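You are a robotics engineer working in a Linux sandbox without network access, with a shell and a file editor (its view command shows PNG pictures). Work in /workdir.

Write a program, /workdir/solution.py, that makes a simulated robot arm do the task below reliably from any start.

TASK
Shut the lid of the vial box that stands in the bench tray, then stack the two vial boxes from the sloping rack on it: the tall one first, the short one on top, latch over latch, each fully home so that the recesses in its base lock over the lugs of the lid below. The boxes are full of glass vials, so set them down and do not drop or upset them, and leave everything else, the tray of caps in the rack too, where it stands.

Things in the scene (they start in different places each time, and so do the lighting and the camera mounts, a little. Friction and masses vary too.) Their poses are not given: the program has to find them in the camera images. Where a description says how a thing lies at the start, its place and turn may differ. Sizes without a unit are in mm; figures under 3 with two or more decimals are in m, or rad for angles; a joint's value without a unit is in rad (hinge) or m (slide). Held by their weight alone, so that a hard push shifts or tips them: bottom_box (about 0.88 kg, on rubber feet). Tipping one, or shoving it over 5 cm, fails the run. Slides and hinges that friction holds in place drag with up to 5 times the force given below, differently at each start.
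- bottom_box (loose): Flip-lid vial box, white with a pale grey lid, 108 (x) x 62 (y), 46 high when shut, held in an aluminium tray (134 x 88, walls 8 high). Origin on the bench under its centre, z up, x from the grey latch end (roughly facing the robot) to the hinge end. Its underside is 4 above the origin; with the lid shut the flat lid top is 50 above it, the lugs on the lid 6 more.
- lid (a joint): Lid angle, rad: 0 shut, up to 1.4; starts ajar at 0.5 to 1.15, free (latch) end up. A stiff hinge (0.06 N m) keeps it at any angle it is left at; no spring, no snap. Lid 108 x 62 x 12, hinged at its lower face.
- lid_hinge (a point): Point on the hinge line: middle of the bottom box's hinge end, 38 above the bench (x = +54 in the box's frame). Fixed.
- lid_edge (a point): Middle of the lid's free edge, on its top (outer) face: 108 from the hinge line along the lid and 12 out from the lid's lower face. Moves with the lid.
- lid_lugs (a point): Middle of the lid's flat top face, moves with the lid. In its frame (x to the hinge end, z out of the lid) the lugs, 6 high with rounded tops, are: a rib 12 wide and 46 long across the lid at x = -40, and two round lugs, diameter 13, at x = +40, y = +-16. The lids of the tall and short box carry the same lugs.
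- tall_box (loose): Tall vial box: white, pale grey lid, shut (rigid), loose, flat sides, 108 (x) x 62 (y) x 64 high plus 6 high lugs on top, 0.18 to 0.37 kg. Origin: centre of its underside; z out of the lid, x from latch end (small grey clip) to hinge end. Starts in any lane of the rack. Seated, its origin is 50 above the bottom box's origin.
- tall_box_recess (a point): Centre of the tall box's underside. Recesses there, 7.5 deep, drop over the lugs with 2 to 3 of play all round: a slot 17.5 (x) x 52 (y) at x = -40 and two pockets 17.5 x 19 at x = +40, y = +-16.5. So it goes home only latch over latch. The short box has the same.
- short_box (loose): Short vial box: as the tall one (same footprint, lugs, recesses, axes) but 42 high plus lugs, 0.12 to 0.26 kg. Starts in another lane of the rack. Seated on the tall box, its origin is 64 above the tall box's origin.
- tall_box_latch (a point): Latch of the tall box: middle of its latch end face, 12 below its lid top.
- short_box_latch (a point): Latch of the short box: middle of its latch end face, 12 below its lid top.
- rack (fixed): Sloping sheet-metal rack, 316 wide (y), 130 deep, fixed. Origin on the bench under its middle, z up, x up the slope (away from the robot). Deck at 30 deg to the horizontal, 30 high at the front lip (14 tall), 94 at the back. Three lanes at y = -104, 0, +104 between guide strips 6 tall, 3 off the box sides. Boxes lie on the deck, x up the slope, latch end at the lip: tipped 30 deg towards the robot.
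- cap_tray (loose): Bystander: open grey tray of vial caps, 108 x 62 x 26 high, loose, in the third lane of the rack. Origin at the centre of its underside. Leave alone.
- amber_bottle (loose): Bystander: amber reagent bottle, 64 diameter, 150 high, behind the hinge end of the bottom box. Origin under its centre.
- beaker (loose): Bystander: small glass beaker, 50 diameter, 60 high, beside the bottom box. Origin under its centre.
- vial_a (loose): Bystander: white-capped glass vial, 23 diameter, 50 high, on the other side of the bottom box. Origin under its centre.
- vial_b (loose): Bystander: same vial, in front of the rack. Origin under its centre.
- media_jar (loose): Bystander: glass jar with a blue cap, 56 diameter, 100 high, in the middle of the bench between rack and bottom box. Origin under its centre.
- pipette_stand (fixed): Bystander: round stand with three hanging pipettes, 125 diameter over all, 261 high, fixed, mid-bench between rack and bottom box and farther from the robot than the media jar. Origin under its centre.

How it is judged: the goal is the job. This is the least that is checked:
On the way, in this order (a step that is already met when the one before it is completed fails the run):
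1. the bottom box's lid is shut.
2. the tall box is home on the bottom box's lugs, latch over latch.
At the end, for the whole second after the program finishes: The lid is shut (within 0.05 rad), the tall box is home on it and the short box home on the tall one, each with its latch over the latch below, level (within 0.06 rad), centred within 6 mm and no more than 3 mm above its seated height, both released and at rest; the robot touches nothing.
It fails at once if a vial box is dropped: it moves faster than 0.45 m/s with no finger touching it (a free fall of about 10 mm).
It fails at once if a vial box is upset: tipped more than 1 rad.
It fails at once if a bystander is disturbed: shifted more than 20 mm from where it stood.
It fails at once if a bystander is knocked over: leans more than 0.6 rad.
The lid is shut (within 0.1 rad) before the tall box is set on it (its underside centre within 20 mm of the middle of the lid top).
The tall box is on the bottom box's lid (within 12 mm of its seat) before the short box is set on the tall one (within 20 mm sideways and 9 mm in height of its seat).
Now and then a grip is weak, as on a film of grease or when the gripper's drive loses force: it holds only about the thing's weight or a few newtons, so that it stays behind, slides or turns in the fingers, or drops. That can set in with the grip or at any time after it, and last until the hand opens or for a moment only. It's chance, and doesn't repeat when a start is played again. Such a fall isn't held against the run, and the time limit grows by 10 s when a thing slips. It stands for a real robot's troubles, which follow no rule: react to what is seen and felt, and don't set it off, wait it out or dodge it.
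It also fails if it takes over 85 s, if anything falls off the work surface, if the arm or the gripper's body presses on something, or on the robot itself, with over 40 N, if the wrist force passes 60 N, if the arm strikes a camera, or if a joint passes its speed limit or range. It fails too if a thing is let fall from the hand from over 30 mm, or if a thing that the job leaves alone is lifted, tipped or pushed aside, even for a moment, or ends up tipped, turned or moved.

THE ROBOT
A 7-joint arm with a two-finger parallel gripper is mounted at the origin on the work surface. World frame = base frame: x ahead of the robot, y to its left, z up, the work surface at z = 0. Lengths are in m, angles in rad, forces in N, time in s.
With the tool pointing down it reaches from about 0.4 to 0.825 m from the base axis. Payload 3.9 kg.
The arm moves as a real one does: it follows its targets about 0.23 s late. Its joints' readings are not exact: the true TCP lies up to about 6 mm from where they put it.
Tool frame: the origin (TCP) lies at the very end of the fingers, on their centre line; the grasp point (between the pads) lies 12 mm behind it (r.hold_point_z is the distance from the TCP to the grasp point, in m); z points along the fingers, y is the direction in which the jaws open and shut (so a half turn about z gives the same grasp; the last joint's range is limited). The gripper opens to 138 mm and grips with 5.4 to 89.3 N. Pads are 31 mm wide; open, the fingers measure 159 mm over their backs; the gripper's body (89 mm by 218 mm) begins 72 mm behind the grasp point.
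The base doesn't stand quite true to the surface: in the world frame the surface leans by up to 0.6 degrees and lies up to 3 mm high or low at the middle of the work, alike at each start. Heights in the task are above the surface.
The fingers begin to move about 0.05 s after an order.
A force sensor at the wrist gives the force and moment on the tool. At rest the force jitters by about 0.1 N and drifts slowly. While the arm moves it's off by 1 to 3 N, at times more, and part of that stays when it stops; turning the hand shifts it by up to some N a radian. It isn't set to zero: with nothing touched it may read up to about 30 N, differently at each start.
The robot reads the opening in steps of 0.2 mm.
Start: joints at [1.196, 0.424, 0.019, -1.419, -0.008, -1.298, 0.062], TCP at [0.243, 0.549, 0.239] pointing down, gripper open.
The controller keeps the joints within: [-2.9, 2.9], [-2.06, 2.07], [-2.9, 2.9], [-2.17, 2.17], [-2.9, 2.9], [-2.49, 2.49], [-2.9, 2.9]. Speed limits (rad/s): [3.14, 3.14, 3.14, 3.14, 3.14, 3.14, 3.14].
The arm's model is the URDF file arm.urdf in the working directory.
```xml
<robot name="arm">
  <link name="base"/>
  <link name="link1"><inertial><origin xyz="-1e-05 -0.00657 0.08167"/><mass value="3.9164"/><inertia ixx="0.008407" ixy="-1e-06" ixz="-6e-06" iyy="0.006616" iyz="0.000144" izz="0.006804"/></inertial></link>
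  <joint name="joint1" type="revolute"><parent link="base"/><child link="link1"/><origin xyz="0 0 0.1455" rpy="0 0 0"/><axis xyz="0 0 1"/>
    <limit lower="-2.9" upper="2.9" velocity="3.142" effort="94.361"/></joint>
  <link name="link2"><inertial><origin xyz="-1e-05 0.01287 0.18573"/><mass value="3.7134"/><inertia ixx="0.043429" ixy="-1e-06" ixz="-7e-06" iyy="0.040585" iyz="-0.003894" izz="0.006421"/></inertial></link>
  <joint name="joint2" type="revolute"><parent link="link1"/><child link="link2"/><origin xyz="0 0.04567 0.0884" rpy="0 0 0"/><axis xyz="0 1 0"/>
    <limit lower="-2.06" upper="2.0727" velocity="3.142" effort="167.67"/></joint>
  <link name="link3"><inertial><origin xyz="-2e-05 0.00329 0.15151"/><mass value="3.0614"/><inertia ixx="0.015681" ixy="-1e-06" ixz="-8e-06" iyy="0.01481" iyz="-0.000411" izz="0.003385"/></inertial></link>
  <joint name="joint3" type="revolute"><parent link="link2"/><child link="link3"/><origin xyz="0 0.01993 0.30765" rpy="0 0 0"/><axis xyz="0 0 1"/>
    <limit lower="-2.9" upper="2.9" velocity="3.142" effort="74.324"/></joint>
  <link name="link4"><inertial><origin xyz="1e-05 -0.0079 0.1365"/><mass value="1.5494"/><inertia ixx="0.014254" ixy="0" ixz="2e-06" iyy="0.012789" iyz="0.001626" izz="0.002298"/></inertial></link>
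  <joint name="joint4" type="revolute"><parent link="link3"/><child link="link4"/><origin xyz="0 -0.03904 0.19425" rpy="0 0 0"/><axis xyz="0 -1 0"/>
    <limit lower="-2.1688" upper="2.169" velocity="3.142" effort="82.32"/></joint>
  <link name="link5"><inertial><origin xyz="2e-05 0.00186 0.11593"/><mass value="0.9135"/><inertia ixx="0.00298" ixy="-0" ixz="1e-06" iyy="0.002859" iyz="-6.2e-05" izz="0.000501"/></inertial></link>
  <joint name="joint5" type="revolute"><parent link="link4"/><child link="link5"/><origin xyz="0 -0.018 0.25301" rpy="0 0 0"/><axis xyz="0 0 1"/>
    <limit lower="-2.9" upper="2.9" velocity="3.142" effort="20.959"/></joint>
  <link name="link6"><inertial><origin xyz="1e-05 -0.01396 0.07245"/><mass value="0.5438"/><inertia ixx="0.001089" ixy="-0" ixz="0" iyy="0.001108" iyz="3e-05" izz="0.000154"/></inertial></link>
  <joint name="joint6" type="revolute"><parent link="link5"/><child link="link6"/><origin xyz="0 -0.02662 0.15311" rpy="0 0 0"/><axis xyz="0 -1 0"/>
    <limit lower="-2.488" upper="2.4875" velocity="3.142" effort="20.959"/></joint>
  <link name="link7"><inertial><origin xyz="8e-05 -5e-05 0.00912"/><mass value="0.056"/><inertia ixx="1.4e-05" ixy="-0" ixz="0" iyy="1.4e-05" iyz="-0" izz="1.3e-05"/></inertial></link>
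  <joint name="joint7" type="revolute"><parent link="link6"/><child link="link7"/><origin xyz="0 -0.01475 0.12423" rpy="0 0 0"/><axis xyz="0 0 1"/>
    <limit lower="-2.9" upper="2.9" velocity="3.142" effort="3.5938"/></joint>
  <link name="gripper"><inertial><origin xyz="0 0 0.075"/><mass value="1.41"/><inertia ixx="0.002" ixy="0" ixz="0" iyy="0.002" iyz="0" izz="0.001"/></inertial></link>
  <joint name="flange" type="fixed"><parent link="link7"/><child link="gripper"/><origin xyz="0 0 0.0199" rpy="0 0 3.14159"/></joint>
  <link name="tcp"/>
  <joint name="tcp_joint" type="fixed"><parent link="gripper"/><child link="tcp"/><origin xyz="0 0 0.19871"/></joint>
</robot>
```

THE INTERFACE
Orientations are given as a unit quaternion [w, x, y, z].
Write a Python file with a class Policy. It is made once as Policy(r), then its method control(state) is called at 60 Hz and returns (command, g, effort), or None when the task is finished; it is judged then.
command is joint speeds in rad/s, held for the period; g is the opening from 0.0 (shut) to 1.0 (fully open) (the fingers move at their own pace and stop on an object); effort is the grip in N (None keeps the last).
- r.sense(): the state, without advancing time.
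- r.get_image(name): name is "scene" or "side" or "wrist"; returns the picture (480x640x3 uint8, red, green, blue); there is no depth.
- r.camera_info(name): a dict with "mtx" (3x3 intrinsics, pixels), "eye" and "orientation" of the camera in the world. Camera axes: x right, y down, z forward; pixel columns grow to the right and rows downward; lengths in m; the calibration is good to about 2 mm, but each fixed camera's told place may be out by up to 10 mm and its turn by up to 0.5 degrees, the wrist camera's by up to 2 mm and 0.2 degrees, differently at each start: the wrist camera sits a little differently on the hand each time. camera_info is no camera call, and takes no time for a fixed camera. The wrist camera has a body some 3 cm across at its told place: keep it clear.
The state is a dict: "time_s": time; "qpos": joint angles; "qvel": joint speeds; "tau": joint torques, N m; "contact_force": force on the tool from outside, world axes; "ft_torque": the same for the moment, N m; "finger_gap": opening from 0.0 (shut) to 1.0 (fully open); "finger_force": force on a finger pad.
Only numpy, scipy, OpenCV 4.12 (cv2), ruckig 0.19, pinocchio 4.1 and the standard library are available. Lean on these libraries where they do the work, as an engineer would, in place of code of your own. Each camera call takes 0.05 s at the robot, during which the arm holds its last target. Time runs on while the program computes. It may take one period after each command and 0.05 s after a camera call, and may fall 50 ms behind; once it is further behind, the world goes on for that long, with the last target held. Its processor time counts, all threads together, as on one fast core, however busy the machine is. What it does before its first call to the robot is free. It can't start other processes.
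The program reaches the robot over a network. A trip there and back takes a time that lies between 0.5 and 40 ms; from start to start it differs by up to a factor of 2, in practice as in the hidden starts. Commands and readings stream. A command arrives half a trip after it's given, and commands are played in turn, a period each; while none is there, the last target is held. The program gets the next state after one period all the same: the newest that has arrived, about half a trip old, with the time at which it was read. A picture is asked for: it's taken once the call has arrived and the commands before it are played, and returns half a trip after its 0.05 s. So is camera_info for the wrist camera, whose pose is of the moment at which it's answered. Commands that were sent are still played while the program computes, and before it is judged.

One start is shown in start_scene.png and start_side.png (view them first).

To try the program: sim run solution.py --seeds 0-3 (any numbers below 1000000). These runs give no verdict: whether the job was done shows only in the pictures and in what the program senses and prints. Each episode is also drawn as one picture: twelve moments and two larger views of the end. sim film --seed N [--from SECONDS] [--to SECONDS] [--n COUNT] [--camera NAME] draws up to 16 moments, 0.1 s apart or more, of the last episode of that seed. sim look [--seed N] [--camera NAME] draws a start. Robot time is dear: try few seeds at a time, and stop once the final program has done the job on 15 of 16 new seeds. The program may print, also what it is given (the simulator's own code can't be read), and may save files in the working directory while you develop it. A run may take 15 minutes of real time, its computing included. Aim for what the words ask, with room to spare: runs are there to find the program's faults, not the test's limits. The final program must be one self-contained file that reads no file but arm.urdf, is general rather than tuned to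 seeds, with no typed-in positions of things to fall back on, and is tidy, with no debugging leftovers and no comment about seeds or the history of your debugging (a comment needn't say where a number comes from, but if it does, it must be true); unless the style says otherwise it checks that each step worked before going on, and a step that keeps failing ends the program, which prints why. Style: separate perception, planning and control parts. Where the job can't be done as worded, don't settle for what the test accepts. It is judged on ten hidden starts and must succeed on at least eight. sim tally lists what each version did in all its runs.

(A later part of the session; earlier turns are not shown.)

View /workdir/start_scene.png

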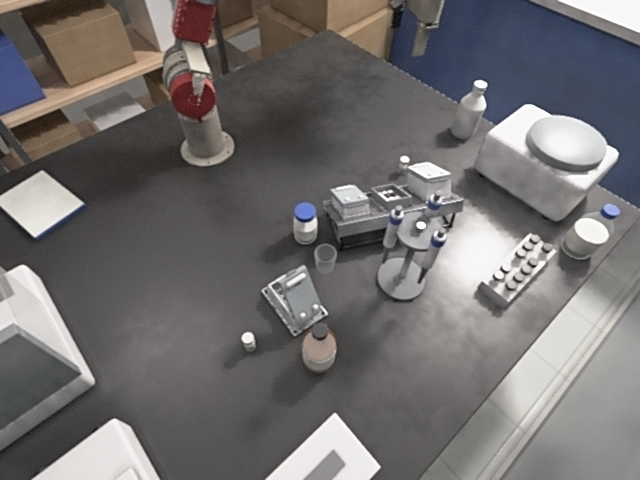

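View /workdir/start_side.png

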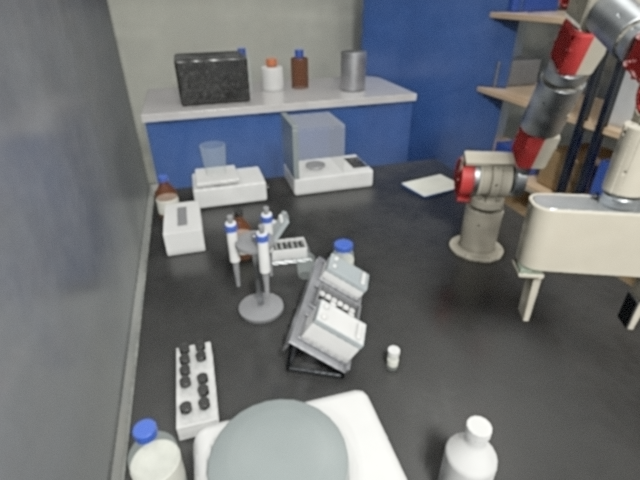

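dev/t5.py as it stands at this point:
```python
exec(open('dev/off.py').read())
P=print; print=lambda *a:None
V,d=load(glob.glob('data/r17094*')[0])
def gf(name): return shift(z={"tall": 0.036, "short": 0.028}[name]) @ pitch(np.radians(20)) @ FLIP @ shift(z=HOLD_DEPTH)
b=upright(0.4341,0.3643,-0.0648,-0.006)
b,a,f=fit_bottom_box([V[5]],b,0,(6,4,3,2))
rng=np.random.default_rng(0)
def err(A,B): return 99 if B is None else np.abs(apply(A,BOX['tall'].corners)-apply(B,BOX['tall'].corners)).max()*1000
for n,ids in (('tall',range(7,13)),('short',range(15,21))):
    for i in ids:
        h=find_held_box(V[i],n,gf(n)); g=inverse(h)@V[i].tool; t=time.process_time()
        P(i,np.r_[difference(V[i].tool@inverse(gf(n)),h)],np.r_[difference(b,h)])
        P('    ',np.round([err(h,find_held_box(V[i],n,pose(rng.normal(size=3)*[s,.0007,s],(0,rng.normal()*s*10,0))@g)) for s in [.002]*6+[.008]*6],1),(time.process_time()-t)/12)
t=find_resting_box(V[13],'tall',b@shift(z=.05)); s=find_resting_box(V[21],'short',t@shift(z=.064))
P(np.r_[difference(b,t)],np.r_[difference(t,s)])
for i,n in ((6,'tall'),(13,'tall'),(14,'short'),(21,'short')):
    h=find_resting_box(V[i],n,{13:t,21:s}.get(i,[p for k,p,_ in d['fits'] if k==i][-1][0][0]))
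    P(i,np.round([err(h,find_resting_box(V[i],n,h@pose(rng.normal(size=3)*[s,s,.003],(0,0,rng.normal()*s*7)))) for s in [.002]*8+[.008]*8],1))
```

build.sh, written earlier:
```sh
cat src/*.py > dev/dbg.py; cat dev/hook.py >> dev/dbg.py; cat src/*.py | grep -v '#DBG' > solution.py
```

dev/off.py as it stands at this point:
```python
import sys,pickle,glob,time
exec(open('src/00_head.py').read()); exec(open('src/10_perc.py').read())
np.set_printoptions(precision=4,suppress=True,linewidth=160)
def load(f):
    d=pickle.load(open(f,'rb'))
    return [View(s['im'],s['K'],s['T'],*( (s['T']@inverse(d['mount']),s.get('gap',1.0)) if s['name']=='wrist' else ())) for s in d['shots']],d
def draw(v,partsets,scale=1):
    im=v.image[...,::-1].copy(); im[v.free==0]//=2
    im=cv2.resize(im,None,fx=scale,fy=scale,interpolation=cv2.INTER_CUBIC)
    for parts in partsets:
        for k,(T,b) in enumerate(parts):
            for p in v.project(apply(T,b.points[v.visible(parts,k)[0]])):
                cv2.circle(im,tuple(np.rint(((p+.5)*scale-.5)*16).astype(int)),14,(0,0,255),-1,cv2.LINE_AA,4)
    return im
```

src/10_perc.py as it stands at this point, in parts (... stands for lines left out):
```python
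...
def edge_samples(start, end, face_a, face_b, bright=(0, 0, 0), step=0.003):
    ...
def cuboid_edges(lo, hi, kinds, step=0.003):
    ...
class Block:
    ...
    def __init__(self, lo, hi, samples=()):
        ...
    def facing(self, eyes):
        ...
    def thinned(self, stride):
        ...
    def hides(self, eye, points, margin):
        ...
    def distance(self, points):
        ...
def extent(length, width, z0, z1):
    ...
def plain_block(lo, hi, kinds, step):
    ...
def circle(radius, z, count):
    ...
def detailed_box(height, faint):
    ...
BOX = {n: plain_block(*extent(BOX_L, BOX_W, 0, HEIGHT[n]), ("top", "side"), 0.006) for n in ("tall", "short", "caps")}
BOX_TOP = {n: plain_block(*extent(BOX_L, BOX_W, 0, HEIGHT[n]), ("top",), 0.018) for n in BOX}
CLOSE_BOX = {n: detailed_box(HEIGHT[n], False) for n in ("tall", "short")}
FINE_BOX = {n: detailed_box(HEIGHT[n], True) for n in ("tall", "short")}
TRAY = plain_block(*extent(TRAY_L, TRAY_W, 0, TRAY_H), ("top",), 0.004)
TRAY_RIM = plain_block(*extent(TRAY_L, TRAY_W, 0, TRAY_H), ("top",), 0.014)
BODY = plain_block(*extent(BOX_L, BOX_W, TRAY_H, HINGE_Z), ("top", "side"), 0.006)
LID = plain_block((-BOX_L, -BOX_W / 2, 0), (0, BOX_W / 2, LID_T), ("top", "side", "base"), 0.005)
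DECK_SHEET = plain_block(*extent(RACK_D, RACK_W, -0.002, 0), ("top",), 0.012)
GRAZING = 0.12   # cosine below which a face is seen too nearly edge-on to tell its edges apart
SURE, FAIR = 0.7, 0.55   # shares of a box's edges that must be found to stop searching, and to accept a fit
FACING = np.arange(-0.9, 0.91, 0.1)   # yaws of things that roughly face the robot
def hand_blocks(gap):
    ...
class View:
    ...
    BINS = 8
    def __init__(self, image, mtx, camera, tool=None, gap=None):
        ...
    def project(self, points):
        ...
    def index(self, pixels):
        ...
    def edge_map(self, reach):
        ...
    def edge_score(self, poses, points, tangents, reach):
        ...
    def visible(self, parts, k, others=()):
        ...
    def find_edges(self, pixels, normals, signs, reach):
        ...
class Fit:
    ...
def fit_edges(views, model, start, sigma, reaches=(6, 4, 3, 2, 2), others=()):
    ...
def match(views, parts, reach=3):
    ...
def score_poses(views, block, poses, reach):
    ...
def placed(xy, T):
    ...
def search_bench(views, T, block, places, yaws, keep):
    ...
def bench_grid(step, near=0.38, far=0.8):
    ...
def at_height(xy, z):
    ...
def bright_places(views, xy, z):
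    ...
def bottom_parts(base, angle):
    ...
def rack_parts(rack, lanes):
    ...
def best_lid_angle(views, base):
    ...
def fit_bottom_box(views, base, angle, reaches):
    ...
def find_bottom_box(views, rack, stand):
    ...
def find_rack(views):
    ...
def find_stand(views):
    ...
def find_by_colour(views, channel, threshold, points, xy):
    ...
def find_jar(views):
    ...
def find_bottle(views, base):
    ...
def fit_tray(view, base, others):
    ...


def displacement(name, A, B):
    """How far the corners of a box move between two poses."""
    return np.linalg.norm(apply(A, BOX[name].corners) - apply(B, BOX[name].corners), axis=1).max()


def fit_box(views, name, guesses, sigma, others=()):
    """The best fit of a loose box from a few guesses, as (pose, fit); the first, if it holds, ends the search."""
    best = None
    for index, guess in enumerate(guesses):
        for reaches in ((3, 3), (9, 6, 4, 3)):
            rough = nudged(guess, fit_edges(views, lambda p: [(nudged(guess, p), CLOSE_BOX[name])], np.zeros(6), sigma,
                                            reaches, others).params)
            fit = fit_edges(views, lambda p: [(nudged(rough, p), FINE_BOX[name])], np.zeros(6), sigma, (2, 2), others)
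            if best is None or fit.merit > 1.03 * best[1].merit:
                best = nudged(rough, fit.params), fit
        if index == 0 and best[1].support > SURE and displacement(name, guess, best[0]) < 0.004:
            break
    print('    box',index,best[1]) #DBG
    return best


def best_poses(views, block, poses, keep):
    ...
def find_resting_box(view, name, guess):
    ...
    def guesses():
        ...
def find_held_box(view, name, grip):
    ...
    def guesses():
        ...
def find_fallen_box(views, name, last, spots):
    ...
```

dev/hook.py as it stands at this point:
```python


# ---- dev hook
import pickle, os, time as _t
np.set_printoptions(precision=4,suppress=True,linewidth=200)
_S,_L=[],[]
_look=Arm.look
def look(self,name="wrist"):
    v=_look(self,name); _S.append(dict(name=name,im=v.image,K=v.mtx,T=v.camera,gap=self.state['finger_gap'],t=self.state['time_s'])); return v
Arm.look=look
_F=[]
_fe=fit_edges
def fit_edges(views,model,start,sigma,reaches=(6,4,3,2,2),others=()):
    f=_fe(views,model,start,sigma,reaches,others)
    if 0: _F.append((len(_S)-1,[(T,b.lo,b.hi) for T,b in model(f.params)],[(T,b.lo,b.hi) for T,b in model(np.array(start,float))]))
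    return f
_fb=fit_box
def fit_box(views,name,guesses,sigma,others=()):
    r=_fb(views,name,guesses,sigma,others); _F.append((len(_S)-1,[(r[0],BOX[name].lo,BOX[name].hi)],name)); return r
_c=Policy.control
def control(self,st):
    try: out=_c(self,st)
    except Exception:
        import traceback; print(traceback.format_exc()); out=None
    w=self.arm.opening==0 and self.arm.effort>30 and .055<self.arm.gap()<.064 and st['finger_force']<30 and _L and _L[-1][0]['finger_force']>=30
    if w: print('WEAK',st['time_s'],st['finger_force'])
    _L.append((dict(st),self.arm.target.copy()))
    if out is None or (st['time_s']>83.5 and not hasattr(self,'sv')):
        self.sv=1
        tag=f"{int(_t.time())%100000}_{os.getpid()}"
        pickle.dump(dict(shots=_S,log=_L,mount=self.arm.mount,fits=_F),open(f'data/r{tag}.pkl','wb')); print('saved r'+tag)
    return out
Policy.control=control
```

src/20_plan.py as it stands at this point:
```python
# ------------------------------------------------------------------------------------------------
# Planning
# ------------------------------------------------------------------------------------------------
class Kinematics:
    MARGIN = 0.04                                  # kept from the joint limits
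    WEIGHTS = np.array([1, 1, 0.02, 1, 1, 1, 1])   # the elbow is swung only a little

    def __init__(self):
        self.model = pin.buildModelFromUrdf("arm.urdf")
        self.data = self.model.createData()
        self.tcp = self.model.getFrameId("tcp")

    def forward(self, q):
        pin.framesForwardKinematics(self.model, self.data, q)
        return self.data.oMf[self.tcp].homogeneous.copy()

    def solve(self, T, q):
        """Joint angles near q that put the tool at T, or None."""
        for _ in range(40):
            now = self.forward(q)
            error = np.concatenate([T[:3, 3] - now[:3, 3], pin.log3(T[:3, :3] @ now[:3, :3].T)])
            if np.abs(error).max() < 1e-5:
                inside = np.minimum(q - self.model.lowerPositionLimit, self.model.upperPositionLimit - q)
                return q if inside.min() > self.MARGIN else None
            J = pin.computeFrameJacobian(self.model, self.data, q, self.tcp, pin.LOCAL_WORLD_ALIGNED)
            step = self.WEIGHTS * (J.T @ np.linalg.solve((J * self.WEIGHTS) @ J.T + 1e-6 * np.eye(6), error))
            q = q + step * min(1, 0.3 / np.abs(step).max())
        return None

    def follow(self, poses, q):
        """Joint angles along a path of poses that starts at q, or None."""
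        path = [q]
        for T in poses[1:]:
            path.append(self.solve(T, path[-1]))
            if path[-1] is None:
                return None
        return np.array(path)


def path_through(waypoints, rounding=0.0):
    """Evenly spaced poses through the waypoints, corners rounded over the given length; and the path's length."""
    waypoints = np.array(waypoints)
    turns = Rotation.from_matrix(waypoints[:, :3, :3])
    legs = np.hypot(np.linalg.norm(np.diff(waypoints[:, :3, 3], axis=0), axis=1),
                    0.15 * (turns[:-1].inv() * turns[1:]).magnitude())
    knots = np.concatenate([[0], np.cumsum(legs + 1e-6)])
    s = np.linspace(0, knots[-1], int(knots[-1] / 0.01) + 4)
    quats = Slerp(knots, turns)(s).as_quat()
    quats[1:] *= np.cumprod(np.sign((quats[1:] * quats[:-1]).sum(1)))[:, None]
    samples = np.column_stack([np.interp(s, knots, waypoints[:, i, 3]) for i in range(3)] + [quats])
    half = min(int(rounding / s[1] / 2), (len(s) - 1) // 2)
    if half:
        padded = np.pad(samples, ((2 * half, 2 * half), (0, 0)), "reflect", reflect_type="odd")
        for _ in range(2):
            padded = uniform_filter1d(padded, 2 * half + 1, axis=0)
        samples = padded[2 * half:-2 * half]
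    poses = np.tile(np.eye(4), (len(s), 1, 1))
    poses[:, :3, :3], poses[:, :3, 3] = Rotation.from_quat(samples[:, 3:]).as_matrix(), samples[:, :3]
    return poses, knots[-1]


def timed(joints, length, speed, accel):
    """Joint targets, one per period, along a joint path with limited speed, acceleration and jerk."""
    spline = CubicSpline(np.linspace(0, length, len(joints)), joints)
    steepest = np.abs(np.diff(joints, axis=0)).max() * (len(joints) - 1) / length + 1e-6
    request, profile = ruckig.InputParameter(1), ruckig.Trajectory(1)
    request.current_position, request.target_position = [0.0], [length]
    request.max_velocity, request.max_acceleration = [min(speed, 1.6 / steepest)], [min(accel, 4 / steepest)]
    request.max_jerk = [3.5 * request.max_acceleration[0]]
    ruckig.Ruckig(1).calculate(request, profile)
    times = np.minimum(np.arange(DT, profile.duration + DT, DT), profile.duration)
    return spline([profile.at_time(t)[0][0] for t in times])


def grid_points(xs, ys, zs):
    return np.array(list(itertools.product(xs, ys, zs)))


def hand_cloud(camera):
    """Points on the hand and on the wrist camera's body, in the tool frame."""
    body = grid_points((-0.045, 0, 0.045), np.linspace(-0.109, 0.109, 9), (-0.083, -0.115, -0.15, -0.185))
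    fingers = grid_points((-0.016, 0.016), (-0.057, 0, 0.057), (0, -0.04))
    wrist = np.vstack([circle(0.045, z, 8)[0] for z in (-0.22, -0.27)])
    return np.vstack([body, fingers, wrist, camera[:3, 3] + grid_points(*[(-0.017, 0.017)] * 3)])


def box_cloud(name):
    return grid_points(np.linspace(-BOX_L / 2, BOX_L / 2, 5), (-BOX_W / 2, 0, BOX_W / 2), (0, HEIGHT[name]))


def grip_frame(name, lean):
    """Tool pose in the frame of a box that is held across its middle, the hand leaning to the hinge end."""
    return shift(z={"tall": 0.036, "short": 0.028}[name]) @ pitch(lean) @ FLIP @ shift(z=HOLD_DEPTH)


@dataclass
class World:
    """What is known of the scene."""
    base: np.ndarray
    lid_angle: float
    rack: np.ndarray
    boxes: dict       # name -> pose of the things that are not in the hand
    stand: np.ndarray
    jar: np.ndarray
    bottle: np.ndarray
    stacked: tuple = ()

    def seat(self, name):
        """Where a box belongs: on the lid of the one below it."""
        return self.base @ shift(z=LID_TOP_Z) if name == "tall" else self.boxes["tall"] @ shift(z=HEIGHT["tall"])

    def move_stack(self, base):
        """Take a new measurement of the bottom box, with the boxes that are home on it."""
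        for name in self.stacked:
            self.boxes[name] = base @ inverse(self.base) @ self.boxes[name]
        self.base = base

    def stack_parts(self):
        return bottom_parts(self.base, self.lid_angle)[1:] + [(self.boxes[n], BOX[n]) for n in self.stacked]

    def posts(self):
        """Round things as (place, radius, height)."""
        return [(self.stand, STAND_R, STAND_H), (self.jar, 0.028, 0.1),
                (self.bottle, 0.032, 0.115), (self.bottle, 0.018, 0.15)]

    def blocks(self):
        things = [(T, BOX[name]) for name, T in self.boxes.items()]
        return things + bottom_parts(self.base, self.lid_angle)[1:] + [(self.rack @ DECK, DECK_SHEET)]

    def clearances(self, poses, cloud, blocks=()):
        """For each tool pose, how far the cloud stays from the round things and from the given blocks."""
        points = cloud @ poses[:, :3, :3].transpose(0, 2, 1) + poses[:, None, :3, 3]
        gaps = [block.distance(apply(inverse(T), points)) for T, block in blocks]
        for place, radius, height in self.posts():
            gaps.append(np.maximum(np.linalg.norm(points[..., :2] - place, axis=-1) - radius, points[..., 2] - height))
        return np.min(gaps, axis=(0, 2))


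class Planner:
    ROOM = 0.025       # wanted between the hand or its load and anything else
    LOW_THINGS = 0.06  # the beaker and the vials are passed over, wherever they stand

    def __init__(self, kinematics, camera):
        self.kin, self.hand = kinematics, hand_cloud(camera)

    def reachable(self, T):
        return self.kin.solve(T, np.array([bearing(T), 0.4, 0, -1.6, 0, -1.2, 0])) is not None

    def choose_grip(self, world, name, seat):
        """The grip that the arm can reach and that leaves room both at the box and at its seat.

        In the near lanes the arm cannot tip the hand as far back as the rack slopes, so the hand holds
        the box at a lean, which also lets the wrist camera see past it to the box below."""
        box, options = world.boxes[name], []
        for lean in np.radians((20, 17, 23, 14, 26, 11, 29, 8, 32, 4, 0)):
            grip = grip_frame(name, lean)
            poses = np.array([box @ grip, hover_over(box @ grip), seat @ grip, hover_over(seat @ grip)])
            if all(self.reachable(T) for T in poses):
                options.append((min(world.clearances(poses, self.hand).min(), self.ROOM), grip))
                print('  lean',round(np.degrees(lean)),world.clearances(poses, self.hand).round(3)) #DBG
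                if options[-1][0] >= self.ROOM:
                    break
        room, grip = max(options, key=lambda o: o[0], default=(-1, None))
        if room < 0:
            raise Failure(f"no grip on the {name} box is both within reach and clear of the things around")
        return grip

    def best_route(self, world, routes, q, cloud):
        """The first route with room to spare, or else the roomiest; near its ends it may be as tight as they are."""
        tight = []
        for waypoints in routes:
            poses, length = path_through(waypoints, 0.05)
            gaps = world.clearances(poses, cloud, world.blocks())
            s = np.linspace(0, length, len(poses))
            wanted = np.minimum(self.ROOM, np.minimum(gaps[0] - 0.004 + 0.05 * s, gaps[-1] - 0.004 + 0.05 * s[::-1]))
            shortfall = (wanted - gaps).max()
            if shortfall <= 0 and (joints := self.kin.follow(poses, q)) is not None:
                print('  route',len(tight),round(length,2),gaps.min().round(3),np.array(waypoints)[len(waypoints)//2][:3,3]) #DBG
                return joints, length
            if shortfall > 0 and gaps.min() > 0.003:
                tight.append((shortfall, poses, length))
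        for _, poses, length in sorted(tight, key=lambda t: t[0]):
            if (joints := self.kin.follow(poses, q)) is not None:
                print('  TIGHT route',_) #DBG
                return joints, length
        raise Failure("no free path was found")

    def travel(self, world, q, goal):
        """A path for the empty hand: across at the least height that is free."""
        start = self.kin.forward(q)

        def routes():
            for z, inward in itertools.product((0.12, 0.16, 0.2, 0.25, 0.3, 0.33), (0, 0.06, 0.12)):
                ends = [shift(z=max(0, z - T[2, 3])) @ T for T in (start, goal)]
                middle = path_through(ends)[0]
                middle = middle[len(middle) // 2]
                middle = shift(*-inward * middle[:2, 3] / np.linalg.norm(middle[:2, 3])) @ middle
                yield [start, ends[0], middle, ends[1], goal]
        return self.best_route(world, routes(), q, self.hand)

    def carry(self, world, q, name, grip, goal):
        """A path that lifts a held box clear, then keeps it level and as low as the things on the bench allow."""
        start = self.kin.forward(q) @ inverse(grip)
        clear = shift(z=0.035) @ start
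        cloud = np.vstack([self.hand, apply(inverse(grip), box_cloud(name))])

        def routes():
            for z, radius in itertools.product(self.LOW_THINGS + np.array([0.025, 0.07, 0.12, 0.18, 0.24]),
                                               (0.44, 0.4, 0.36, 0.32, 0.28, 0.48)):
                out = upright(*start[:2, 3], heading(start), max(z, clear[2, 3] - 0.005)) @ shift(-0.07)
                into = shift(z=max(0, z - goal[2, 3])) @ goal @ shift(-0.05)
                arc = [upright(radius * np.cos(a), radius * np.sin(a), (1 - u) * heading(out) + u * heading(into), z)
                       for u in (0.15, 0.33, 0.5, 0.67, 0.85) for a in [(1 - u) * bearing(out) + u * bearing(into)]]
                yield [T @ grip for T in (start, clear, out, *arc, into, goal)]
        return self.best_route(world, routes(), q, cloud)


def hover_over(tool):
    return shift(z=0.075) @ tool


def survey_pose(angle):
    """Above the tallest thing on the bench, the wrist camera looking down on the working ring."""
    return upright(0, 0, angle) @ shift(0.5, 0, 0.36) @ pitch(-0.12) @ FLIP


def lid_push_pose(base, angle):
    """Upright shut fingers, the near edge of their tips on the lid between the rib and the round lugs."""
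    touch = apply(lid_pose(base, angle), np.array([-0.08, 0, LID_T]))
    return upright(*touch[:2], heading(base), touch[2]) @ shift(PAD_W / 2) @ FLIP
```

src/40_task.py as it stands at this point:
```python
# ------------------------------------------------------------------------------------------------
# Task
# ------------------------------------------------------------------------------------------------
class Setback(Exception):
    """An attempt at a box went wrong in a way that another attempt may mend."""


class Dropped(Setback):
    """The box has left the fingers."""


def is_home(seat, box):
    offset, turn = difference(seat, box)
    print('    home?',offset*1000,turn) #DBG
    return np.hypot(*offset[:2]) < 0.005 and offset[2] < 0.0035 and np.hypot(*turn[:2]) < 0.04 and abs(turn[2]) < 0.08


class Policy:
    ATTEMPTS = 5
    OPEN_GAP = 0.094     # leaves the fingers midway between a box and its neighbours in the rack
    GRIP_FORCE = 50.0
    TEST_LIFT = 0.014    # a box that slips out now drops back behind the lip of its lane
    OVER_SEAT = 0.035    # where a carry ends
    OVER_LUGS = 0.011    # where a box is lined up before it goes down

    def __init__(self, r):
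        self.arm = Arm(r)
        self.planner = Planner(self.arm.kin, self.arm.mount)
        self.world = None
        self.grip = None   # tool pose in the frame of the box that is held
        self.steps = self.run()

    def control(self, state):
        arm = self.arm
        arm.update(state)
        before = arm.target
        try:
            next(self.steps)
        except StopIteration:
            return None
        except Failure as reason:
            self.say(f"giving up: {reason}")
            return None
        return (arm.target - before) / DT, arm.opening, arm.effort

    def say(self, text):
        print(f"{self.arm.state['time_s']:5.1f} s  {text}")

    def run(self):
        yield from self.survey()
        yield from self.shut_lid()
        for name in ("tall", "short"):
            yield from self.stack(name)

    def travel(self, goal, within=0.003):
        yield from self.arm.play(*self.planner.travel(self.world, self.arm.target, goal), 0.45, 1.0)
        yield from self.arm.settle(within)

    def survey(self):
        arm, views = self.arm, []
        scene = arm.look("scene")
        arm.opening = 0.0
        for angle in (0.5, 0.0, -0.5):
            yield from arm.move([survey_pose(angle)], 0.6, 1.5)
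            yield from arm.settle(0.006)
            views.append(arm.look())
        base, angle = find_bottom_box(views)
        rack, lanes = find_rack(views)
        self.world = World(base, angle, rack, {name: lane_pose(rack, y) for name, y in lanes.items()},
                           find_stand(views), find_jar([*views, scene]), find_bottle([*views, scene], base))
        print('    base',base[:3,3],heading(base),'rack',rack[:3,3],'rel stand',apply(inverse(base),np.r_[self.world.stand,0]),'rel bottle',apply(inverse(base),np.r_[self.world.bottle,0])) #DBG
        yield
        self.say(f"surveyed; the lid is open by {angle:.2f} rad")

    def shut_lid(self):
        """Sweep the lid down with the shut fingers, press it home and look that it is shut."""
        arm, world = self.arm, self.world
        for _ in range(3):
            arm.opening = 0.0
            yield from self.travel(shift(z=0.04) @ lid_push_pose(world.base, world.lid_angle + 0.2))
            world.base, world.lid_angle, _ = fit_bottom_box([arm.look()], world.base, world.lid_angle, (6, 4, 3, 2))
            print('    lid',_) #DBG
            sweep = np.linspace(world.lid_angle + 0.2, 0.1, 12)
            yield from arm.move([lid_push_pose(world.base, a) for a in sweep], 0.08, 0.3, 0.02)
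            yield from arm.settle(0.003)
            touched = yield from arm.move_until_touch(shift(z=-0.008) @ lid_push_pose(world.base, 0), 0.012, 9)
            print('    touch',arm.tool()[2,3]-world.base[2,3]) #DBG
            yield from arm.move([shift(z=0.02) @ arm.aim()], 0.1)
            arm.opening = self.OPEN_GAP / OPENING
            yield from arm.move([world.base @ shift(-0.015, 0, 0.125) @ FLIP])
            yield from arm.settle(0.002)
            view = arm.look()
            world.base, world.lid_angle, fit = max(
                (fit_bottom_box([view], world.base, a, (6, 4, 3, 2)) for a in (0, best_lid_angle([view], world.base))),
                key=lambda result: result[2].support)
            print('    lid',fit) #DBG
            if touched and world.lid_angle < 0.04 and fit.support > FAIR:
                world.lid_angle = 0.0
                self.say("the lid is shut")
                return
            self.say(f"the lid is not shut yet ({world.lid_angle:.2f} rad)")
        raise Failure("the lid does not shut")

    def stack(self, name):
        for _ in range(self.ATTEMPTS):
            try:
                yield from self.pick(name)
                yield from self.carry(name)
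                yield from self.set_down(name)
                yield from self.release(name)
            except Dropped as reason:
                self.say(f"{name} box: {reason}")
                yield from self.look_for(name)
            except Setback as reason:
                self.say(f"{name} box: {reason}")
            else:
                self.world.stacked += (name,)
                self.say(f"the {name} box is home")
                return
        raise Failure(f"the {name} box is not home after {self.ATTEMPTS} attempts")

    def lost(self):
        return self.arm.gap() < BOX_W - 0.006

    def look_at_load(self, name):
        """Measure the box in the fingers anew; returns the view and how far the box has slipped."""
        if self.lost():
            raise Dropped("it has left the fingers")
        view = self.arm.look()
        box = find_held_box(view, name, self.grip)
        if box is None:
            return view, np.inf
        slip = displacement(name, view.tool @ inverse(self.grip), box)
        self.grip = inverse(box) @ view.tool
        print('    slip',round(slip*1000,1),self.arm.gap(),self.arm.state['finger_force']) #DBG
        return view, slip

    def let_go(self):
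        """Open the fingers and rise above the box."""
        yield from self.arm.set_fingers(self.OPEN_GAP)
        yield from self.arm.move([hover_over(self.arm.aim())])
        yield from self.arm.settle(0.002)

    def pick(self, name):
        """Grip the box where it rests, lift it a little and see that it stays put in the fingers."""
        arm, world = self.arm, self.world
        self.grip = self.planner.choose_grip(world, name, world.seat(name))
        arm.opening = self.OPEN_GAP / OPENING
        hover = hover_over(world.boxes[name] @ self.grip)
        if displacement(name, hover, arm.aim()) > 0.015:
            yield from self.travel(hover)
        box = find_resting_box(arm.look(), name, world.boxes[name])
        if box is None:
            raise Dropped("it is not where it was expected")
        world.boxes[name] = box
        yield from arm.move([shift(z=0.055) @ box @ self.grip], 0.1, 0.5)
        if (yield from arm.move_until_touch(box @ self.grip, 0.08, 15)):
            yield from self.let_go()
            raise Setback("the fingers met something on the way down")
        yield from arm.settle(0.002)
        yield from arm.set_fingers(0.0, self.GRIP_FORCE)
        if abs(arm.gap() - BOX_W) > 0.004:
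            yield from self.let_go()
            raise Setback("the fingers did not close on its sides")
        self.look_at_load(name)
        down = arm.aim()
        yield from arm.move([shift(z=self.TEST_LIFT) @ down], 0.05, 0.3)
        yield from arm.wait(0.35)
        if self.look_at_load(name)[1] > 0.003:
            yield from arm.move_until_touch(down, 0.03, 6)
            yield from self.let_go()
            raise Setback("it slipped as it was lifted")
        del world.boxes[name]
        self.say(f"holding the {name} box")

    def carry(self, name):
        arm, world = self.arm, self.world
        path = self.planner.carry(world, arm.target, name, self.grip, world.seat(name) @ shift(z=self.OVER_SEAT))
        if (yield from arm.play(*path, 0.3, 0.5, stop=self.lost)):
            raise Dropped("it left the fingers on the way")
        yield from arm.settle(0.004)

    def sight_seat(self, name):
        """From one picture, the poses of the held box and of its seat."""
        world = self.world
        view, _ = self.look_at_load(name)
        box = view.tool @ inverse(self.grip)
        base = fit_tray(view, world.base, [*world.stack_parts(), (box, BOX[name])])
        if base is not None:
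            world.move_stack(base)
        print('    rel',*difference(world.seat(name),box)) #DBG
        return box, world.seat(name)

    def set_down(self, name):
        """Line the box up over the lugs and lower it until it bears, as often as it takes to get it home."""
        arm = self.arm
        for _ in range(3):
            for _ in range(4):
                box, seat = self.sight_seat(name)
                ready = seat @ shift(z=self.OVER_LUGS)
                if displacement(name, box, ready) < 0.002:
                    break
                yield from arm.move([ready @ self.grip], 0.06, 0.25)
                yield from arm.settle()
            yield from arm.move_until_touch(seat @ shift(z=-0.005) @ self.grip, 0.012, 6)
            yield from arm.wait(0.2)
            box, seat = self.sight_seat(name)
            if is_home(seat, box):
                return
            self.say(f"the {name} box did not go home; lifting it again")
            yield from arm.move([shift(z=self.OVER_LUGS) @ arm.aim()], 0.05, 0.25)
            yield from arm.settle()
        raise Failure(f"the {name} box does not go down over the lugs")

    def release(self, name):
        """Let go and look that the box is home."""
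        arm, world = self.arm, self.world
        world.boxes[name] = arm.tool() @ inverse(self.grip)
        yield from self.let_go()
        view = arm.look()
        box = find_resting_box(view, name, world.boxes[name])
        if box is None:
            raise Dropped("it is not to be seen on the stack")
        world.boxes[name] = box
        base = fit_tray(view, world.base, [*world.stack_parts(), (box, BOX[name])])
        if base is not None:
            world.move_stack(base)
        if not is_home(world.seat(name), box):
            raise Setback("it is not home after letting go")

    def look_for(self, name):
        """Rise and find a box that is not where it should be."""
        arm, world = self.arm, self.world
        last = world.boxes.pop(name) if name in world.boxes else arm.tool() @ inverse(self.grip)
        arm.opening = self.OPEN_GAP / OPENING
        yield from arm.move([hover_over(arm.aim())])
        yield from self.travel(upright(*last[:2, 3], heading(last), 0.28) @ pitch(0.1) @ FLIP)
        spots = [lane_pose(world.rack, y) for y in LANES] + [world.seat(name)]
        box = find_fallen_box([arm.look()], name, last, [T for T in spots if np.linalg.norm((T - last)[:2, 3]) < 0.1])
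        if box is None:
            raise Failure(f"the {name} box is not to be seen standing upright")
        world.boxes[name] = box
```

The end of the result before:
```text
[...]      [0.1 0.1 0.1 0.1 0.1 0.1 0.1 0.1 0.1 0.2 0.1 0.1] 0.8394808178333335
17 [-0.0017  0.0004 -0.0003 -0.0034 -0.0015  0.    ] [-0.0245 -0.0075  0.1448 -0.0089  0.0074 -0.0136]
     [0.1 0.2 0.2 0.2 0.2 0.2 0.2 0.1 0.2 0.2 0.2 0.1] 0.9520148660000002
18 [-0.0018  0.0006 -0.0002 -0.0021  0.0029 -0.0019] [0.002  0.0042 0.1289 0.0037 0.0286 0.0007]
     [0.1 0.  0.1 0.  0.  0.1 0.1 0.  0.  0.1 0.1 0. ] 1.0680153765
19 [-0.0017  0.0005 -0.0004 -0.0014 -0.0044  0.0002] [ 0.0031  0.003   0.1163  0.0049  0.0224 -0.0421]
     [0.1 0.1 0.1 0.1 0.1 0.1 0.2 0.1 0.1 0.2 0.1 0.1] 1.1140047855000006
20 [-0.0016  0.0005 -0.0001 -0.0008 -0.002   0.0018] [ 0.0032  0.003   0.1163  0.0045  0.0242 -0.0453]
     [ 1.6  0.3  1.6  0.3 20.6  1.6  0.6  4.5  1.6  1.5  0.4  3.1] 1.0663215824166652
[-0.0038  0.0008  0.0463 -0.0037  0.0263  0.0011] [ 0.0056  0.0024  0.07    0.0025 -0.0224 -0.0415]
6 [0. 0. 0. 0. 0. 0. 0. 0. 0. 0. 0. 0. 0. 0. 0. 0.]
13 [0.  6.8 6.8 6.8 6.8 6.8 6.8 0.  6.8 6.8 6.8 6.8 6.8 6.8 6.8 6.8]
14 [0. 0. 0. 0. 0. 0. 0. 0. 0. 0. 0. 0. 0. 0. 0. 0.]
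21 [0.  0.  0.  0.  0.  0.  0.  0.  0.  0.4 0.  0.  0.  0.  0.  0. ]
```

```bash
cd /workdir; python3 - <<'E'
p=open('src/10_perc.py').read()
p=p.replace('''    best = None
    for index, guess in enumerate(guesses):
        for reaches in ((3, 3), (9, 6, 4, 3)):
            rough = nudged(guess, fit_edges(views, lambda p: [(nudged(guess, p), CLOSE_BOX[name])], np.zeros(6), sigma,
                                            reaches, others).params)
            fit = fit_edges(views, lambda p: [(nudged(rough, p), FINE_BOX[name])], np.zeros(6), sigma, (2, 2), others)
            if best is None or fit.merit > 1.03 * best[1].merit:
                best = nudged(rough, fit.params), fit
''','''    def refine(T, block, trust, reaches):
        fit = fit_edges(views, lambda p: [(nudged(T, p), block)], np.zeros(6), trust, reaches)
        return nudged(T, fit.params), fit

    best, level = None, np.multiply(sigma, (1, 1, 0.01, 0.01, 0.01, 1))
    for index, guess in enumerate(guesses):
        starts = [guess] + [refine(guess, CLOSE_BOX[name], trust, (9, 6, 4))[0] for trust in (level, sigma)]
        for start in starts:
            box, fit = refine(refine(start, CLOSE_BOX[name], sigma, (3, 3))[0], FINE_BOX[name], sigma, (2, 2))
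            if best is None or fit.merit > 1.03 * best[1].merit:
                best = box, fit
''').replace("def fit_box(views, name, guesses, sigma, others=()):","def fit_box(views, name, guesses, sigma):")
open('src/10_perc.py','w').write(p)
h=open('dev/hook.py').read().replace("sigma,others=()):\n    r=_fb(views,name,guesses,sigma,others)","sigma):\n    r=_fb(views,name,guesses,sigma)").replace("print('WEAK',","print('WEAK',self.arm.effort,")
open('dev/hook.py','w').write(h)

p=open('src/20_plan.py').read()
a=p.index("        def routes():\n            for z, radius in"); b=p.index("def hover_over")
p=p[:a]+'''        def route(z, radius):
            out = upright(*start[:2, 3], heading(start), max(z, clear[2, 3] - 0.005))
            into = shift(z=max(0, z - goal[2, 3])) @ goal
            if radius is None:
                return [start, clear, out, into, goal]
            out, into = out @ shift(-0.07), into @ shift(-0.05)
            arc = [upright(0, 0, a) @ shift(radius, 0, z) for a in np.linspace(bearing(out), bearing(into), 7)[1:-1]]
            return [start, clear, out, *arc, into, goal]

        def beside_posts(waypoints):
            return min(world.clearances(shift(z=-STAND_H) @ path_through(waypoints)[0], box_cloud(name))) > 0.01

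        def routes():
            heights = self.LOW_THINGS + np.array([0.025, 0.07, 0.12, 0.18, 0.24])
            radii = (None, 0.44, 0.4, 0.37, 0.34, 0.31, 0.28, 0.48)
            low = filter(beside_posts, itertools.starmap(route, itertools.product(heights[:2], radii)))
            for waypoints in itertools.chain(low, itertools.starmap(route, itertools.product(heights, radii))):
                yield [T @ grip for T in waypoints]
        return self.best_route(world, routes(), q, cloud)


'''+p[b:]
p=p.replace('''        """A path that lifts a held box clear, then keeps it level and as low as the things on the bench allow."""''','''        """A path that lifts a held box clear, then keeps it level, low and if possible beside tall things."""''')
open('src/20_plan.py','w').write(p)

t=open('src/40_task.py').read()
t=t.replace('''        base, angle = find_bottom_box(views)
        rack, lanes = find_rack(views)
''','''        (rack, lanes), stand = find_rack(views), find_stand(views)
        base, angle = find_bottom_box(views, rack, stand)
''').replace("find_stand(views), find_jar","stand, find_jar")
a=t.index("            yield from self.travel(shift(z=0.04) @ lid_push"); b=t.index("            yield from arm.move([lid_push_pose(world.base, a)")
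t=t[:a]+'''            sweep = np.linspace(min(world.lid_angle + 0.3, 1.35), 0.1, 12)
            yield from self.travel(shift(z=0.03) @ lid_push_pose(world.base, sweep[0]), 0.006)
'''+t[b:]
t=t.replace('''        return (arm.target - before) / DT''','''        if self.holding and self.weak():
            arm.effort = self.FULL_FORCE
        return (arm.target - before) / DT''')
t=t.replace("    GRIP_FORCE = 50.0\n","    GRIP_FORCE = 45.0\n    FULL_FORCE = 89.0    # used once a grip is felt or seen to be weak\n")
t=t.replace("        self.steps = self.run()","        self.holding = False\n        self.steps = self.run()")
t=t.replace('''    def look_at_load(''','''    def weak(self):
        return self.arm.state["finger_force"] < 0.6 * self.GRIP_FORCE

    def look_at_load(''')
t=t.replace('''        """Open the fingers and rise above the box."""
''','''        """Open the fingers and rise above the box."""
        self.holding = False
''')
t=t.replace('''        self.look_at_load(name)
        down = arm.aim()''','''        self.holding = True
        self.look_at_load(name)
        down = arm.aim()''')
t=t.replace("        if self.look_at_load(name)[1] > 0.003:\n","        if self.look_at_load(name)[1] > 0.003 or self.weak():\n")
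t=t.replace('"it slipped as it was lifted"','"the grip is too weak to carry it"')
t=t.replace("        arm.opening = self.OPEN_GAP / OPENING\n        yield from arm.move([hover_over(arm.aim())])","        self.holding, arm.opening = False, self.OPEN_GAP / OPENING\n        yield from arm.move([hover_over(arm.aim())])")
t=t.replace("        path = self.planner.carry(world, arm.target, name, self.grip, world.seat(name) @ shift(z=self.OVER_SEAT))\n",'''        goal = world.seat(name) @ shift(z=self.OVER_SEAT)
        if displacement(name, arm.aim() @ inverse(self.grip), goal) < self.OVER_SEAT:
            return
        path = self.planner.carry(world, arm.target, name, self.grip, goal)
''')
t=t.replace("offset[2] < 0.0035","offset[2] < 0.0025")
open('src/40_task.py','w').write(t)
E
cat > dev/f.sh <<'E'
grep -v 'colour\|stand \[\|tray Fit\|box 0 Fit\|press False\|peaks\|printed\|drawn\| lean 20\|    rel \|touch 0'| sed 's/params=array(\[[^]]*\]), //; s/\(\.[0-9][0-9][0-9]\)[0-9]\{4,\}/\1/g'
E
cat > dev/r.sh <<'E'
sh build.sh; sim run ${2:-dev/dbg.py} --seeds $1 > dev/last.log; cat dev/last.log >> dev/all.log; sh dev/f.sh < dev/last.log
E
sed -i 's/^cat src\/\*.py > dev\/dbg.py/cat src\/*.py > dev\/dbg.py/' build.sh; python3 dev/t5.py | tail -5; sh dev/r.sh 5-10
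```

```text
[ 0.0021  0.0012  0.0521 -0.0016  0.0095 -0.0016] [ 0.001   0.0021  0.0641 -0.0013 -0.0074 -0.0387]
6 [0. 0. 0. 0. 0. 0. 0. 0. 0. 0. 0. 0. 0. 0. 0. 0.]
13 [0.  0.  0.  0.  0.  0.  0.  0.  0.  0.  0.  0.  0.  0.  0.  0.1]
14 [0. 0. 0. 0. 0. 0. 0. 0. 0. 0. 0. 0. 0. 0. 0. 0.]
21 [0. 0. 0. 0. 0. 0. 0. 0. 0. 0. 0. 0. 0. 0. 0. 0.]
seed 5: ran (74.9 s, 2.94 s of it while the program computed)
    rack Fit(support=0.639, count=350, merit=223.885) {'tall': -0.104, 'short': 0.104, 'caps': 0.0} [(278, True), (227, False), (278, True)]
    bottom Fit(support=0.793, count=272, merit=207.913) [186.  75.  52.  44.  41.  83.  41.  43.]
      6.1 s  surveyed; the lid is open by 0.80 rad
      route 0 0.64 0.03 [0.4608 0.059  0.2517]
        press True [-3.86   -1.6501 15.9327]
        lid Fit(support=0.881, count=164, merit=140.160)
     14.4 s  the lid is shut
      route 0 0.73 0.02 [0.4366 0.0133 0.1341]
        slip 1.6 0.062 44.994
        slip 0.9 0.062 44.989
     22.1 s  holding the tall box
      route 0 1.05 0.013 [0.3053 0.012  0.1088]
        slip 3.2 0.062 44.989
        slip 0.2 0.062 44.988
        press True [ 0.1021 -0.1646  7.5767]
        box 6 Fit(support=0.558, count=105, merit=85.105)
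        slip 98.6 0.062 44.984
        home? [ 35.96    -2.6302 -46.1918] [-0.01   -0.7282 -0.0024]
     30.7 s  the tall box did not go home; lifting it again
        box 6 Fit(support=0.534, count=101, merit=80.097)
        box 6 Fit(support=0.276, count=52, merit=38.219)
        box 6 Fit(support=0.362, count=79, merit=45.064)
        box 6 Fit(support=0.351, count=66, merit=39.711)
        home? [-0.1157 -0.0857 -5.1704] [0.0003 0.0007 0.0001]
        box 3 Fit(support=0.631, count=115, merit=94.149)
        home? [13.1231  1.1446  2.5398] [-0.0006 -0.0361  0.1115]
     42.5 s  tall box: it is not home after letting go
      route 0 0.12 0.03 [0.4527 0.3691 0.1665]
        box 3 Fit(support=0.949, count=207, merit=167.843)
        box 6 Fit(support=0.690, count=98, merit=90.521)
        slip 2.2 0.062 44.997
        box 6 Fit(support=0.669, count=95, merit=87.790)
        slip 0.2 0.062 44.996
     48.6 s  holding the tall box
        slip 0.3 0.062 44.996
        slip 2.5 0.062 44.996
        slip 0.1 0.062 44.997
        press True [-0.2993  0.9288  8.3695]
        slip 0.5 0.062 44.996
        home? [ 0.3108 -0.1664 -0.8039] [ 0.0001  0.0065 -0.0083]
        home? [ 1.0065 -0.4554  0.231 ] [-0.0016  0.012  -0.0124]
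     56.5 s  the tall box is home
      route 0 0.54 0.03 [0.4779 0.1037 0.1403]
        slip 1.8 0.062 44.999
        slip 0.2 0.062 44.998
     63.4 s  holding the short box
      route 2 0.92 0.014 [0.2966 0.0743 0.1464]
        slip 0.9 0.062 44.998
        slip 1.3 0.062 44.998
        press True [-0.3338  0.5727  8.8099]
        slip 2.4 0.062 44.995
        home? [-0.4539 -0.1973 -0.1539] [-0.0034 -0.0018 -0.0134]
        home? [ 0.1282 -0.1959  0.5272] [-0.0017 -0.0027 -0.0147]
     73.5 s  the short box is home
    saved r18410_13596
seed 6: ran (54.96 s, 2.38 s of it while the program computed)
    rack Fit(support=0.583, count=323, merit=240.748) {'tall': 0.0, 'short': 0.104, 'caps': -0.104} [(263, True), (263, True), (193, False)]
    bottom Fit(support=0.747, count=314, merit=248.492) [239.  94.  40.  62.  41.  74.  74.  36.]
      6.6 s  surveyed; the lid is open by 0.71 rad
      route 0 0.25 0.04 [ 0.4816 -0.2724  0.2485]
        press True [-0.7311  0.9356 14.6411]
        lid Fit(support=0.892, count=166, merit=136.737)
     13.7 s  the lid is shut
      route 2 0.51 0.02 [ 0.4187 -0.065   0.1342]
        box 3 Fit(support=0.927, count=178, merit=139.443)
        slip 2.2 0.062 44.972
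        slip 0.3 0.062 44.963
     20.5 s  holding the tall box
      route 0 0.78 0.01 [ 0.4306 -0.0667  0.1548]
        slip 1.0 0.062 44.963
        slip 0.5 0.062 44.963
        press True [ 0.3588 -0.3712 10.6865]
        slip 0.8 0.062 44.972
        home? [-0.4156  0.7956  1.3821] [0.0018 0.0092 0.0079]
        home? [-0.764   0.7871  0.8071] [0.0002 0.0146 0.0082]
     29.4 s  the tall box is home
      route 1 0.57 0.031 [ 0.5088 -0.0349  0.1437]
        box 3 Fit(support=0.980, count=202, merit=164.556)
        slip 1.8 0.062 44.988
        box 6 Fit(support=0.625, count=85, merit=74.925)
        slip 5.5 0.062 44.986
     39.4 s  short box: the grip is too weak to carry it
        box 6 Fit(support=0.8, count=108, merit=83.353)
        slip 4.9 0.062 44.983
        slip 0.6 0.062 44.983
     43.7 s  holding the short box
      route 2 1.01 0.004 [ 0.3059 -0.0315  0.1507]
        box 6 Fit(support=0.822, count=111, merit=81.623)
        slip 5.4 0.062 44.983
        slip 1.1 0.062 44.983
        press True [-1.3135  1.3052 11.8704]
        slip 1.2 0.062 44.984
        home? [-0.17   -0.4329  0.1013] [0.0021 0.0073 0.009 ]
        home? [ 0.4178 -0.4892  0.0891] [-0.0024 -0.0093  0.0058]
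     53.6 s  the short box is home
    saved r18364_13597
seed 7: ran (45.38 s, 1.34 s of it while the program computed)
    rack Fit(support=0.629, count=433, merit=325.748) {'tall': 0.104, 'short': -0.104, 'caps': 0.0} [(396, True), (372, True), (293, False)]
    bottom Fit(support=0.793, count=373, merit=259.675) [254.  60.  84.  35.  34.  31.   9.  16.]
      5.9 s  surveyed; the lid is open by 0.67 rad
      route 0 0.52 0.046 [ 0.4859 -0.0197  0.2479]
        press True [-3.0191  0.2297 17.1654]
        lid Fit(support=0.967, count=180, merit=146.064)
     13.5 s  the lid is shut
      route 1 0.26 0.02 [0.4368 0.0662 0.1331]
        slip 1.1 0.062 44.978
        slip 0.6 0.062 44.972
     19.7 s  holding the tall box
      route 2 0.44 0.013 [0.4297 0.0694 0.1544]
        box 6 Fit(support=0.697, count=99, merit=76.491)
        slip 0.7 0.062 44.973
        slip 0.4 0.062 44.973
        press True [ 1.0031  0.6391 12.2523]
        slip 0.9 0.062 44.976
        home? [-0.4893  0.452   1.053 ] [ 0.004   0.0081 -0.0008]
        home? [0.0596 0.3231 0.4751] [0.0032 0.0119 0.0009]
     27.8 s  the tall box is home
      route 0 0.44 0.03 [ 0.4922 -0.0229  0.1418]
        slip 1.1 0.062 44.977
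        slip 0.7 0.062 44.976
     34.5 s  holding the short box
      route 2 0.8 0.014 [ 0.2754 -0.0156  0.1465]
        slip 1.1 0.062 44.975
        box 6 Fit(support=0.604, count=81, merit=70.126)
        slip 1.8 0.062 44.976
        press True [ 0.6744  0.8667 11.96  ]
        box 6 Fit(support=0.656, count=88, merit=69.374)
        slip 0.2 0.062 44.991
        home? [-0.3893 -0.4943 -0.8708] [-0.0066  0.001  -0.0064]
        home? [ 0.3247 -0.3267 -0.2375] [-0.0019  0.0072 -0.0058]
     44.0 s  the short box is home
    saved r18343_13603
seed 8: ran (47.26 s, 1.29 s of it while the program computed)
    rack Fit(support=0.817, count=422, merit=308.603) {'tall': -0.104, 'short': 0.0, 'caps': 0.104} [(312, True), (312, True), (312, True)]
    bottom Fit(support=0.857, count=374, merit=295.413) [235. 105.  89.  64.  57.  85.  62.  38.]
      6.2 s  surveyed; the lid is open by 1.13 rad
      route 0 0.26 0.029 [ 0.5077 -0.2572  0.2482]
        press True [-5.2692  2.775  16.5398]
        lid Fit(support=0.827, count=154, merit=118.276)
     13.7 s  the lid is shut
      route 0 0.4 0.02 [ 0.5244 -0.0703  0.1325]
        slip 1.6 0.062 44.979
        slip 0.7 0.062 44.974
     19.9 s  holding the tall box
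      route 2 0.82 0.013 [ 0.3022 -0.0426  0.1539]
        slip 0.8 0.062 44.974
        slip 0.4 0.062 44.974
        press True [ 0.7396 -0.0291 10.8818]
        slip 0.9 0.062 44.967
        home? [-0.5414  0.0494  0.7273] [-0.0022  0.0112  0.004 ]
        home? [-0.4228  0.1439  0.034 ] [-0.0025  0.0113  0.0018]
     29.6 s  the tall box is home
      route 1 0.52 0.03 [ 0.4691 -0.012   0.1411]
        slip 1.8 0.062 44.996
        slip 0.9 0.062 44.994
     36.1 s  holding the short box
      route 3 0.88 0.012 [ 0.3052 -0.0142  0.146 ]
        slip 0.5 0.062 44.994
        slip 0.5 0.062 44.994
        press True [-0.7346  0.6126 12.4263]
        slip 0.2 0.062 44.986
        home? [-0.1056 -0.6375 -0.6732] [-0.0027 -0.0007 -0.0031]
        home? [-0.0115 -0.3216 -0.5962] [ 0.0001 -0.0032 -0.007 ]
     45.9 s  the short box is home
    saved r18353_13599
seed 9: ran (54.69 s, 1.74 s of it while the program computed)
    rack Fit(support=0.684, count=337, merit=208.745) {'tall': 0.104, 'short': 0.0, 'caps': -0.104} [(229, False), (277, True), (279, True)]
    bottom Fit(support=0.741, count=293, merit=233.620) [203.  53.  52. 100.  54.  50.  68.  52.]
      5.8 s  surveyed; the lid is open by 0.74 rad
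      route 0 0.62 0.044 [0.4789 0.0378 0.2483]
        press True [-2.4661 -0.9647 14.4477]
        lid Fit(support=0.962, count=179, merit=144.360)
     13.5 s  the lid is shut
      route 1 0.5 0.02 [0.4742 0.054  0.1322]
        slip 2.0 0.062 44.987
        slip 0.4 0.062 44.980
     20.3 s  holding the tall box
      route 3 0.85 0.014 [0.3322 0.049  0.1543]
        box 6 Fit(support=0.823, count=117, merit=82.549)
        slip 11.0 0.062 44.981
        slip 0.6 0.062 44.994
        press True [ 1.1352  0.7588 10.9318]
        box 6 Fit(support=0.763, count=110, merit=85.801)
        slip 6.3 0.062 45.009
        home? [2.4235 0.0925 1.3451] [-0.0053 -0.0152  0.0049]
        home? [ 1.6164 -1.1479  0.9072] [0.0026 0.0106 0.0044]
     31.8 s  the tall box is home
      route 0 0.59 0.029 [0.5367 0.0105 0.1413]
        slip 1.9 0.062 44.999
        slip 0.3 0.062 45.000
     39.1 s  holding the short box
      route 3 0.91 0.014 [0.3351 0.0199 0.146 ]
        slip 1.3 0.062 44.999
        box 6 Fit(support=0.830, count=113, merit=86.172)
        slip 7.8 0.062 45.000
        box 6 Fit(support=0.785, count=110, merit=94.476)
        slip 12.3 0.062 45.000
        box 6 Fit(support=0.777, count=105, merit=79.845)
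        slip 20.1 0.062 44.999
        press True [ 1.3128  1.0252 12.0873]
        box 6 Fit(support=0.681, count=92, merit=80.336)
        slip 0.1 0.062 44.999
        home? [-0.0025  0.3439  0.247 ] [-0.0003  0.0003  0.0003]
        home? [ 0.0281  0.6259 -0.1672] [ 0.001  -0.0034 -0.0029]
     53.3 s  the short box is home
    saved r18487_16695
seed 10: ran (53.6 s, 1.51 s of it while the program computed)
    rack Fit(support=0.629, count=301, merit=235.597) {'tall': -0.104, 'short': 0.0, 'caps': 0.104} [(269, True), (268, True), (209, False)]
    bottom Fit(support=0.665, count=366, merit=282.291) [244. 148.  80.  34. 107. 118.  31.  91.]
      6.1 s  surveyed; the lid is open by 1.08 rad
      route 0 0.35 0.023 [ 0.5537 -0.1834  0.2512]
        press True [-2.9184 -0.2434 10.3986]
        lid Fit(support=0.630, count=106, merit=93.356)
     14.2 s  the lid is not shut yet (0.04 rad)
      route 0 0.03 0.053 [ 0.5935 -0.1523  0.1223]
        press True [-1.8416  0.4357 15.0424]
        lid Fit(support=0.887, count=165, merit=136.818)
     20.0 s  the lid is shut
      route 3 0.4 0.02 [0.5404 0.0064 0.16  ]
        box 3 Fit(support=0.895, count=172, merit=148.483)
        slip 0.8 0.062 44.977
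        slip 0.7 0.062 44.982
     26.8 s  holding the tall box
      route 3 0.75 0.011 [0.3653 0.0134 0.1547]
        slip 1.2 0.062 44.982
        slip 0.2 0.062 44.982
        press True [ 0.4964 -0.3313 10.3259]
        slip 1.1 0.062 44.991
        home? [-0.3782  1.0671  1.9388] [0.0021 0.0127 0.0067]
        home? [0.0043 1.2256 0.7727] [0.0039 0.012  0.0038]
     35.8 s  the tall box is home
      route 1 0.45 0.027 [0.501  0.0472 0.1412]
        slip 0.8 0.062 44.980
        slip 0.9 0.062 44.981
     42.3 s  holding the short box
      route 4 0.84 0.01 [0.363  0.0424 0.1469]
        slip 2.6 0.062 32.622
        slip 0.3 0.062 32.622
        box 6 Fit(support=0.757, count=100, merit=77.411)
        slip 5.4 0.062 32.623
        home? [ 0.362   0.1956 -0.9987] [ 0.0004 -0.0174  0.0023]
        home? [-0.4241  0.6069 -0.8131] [ 0.003  -0.0006 -0.0018]
     52.2 s  the short box is home
    saved r18498_17007
6 run
```

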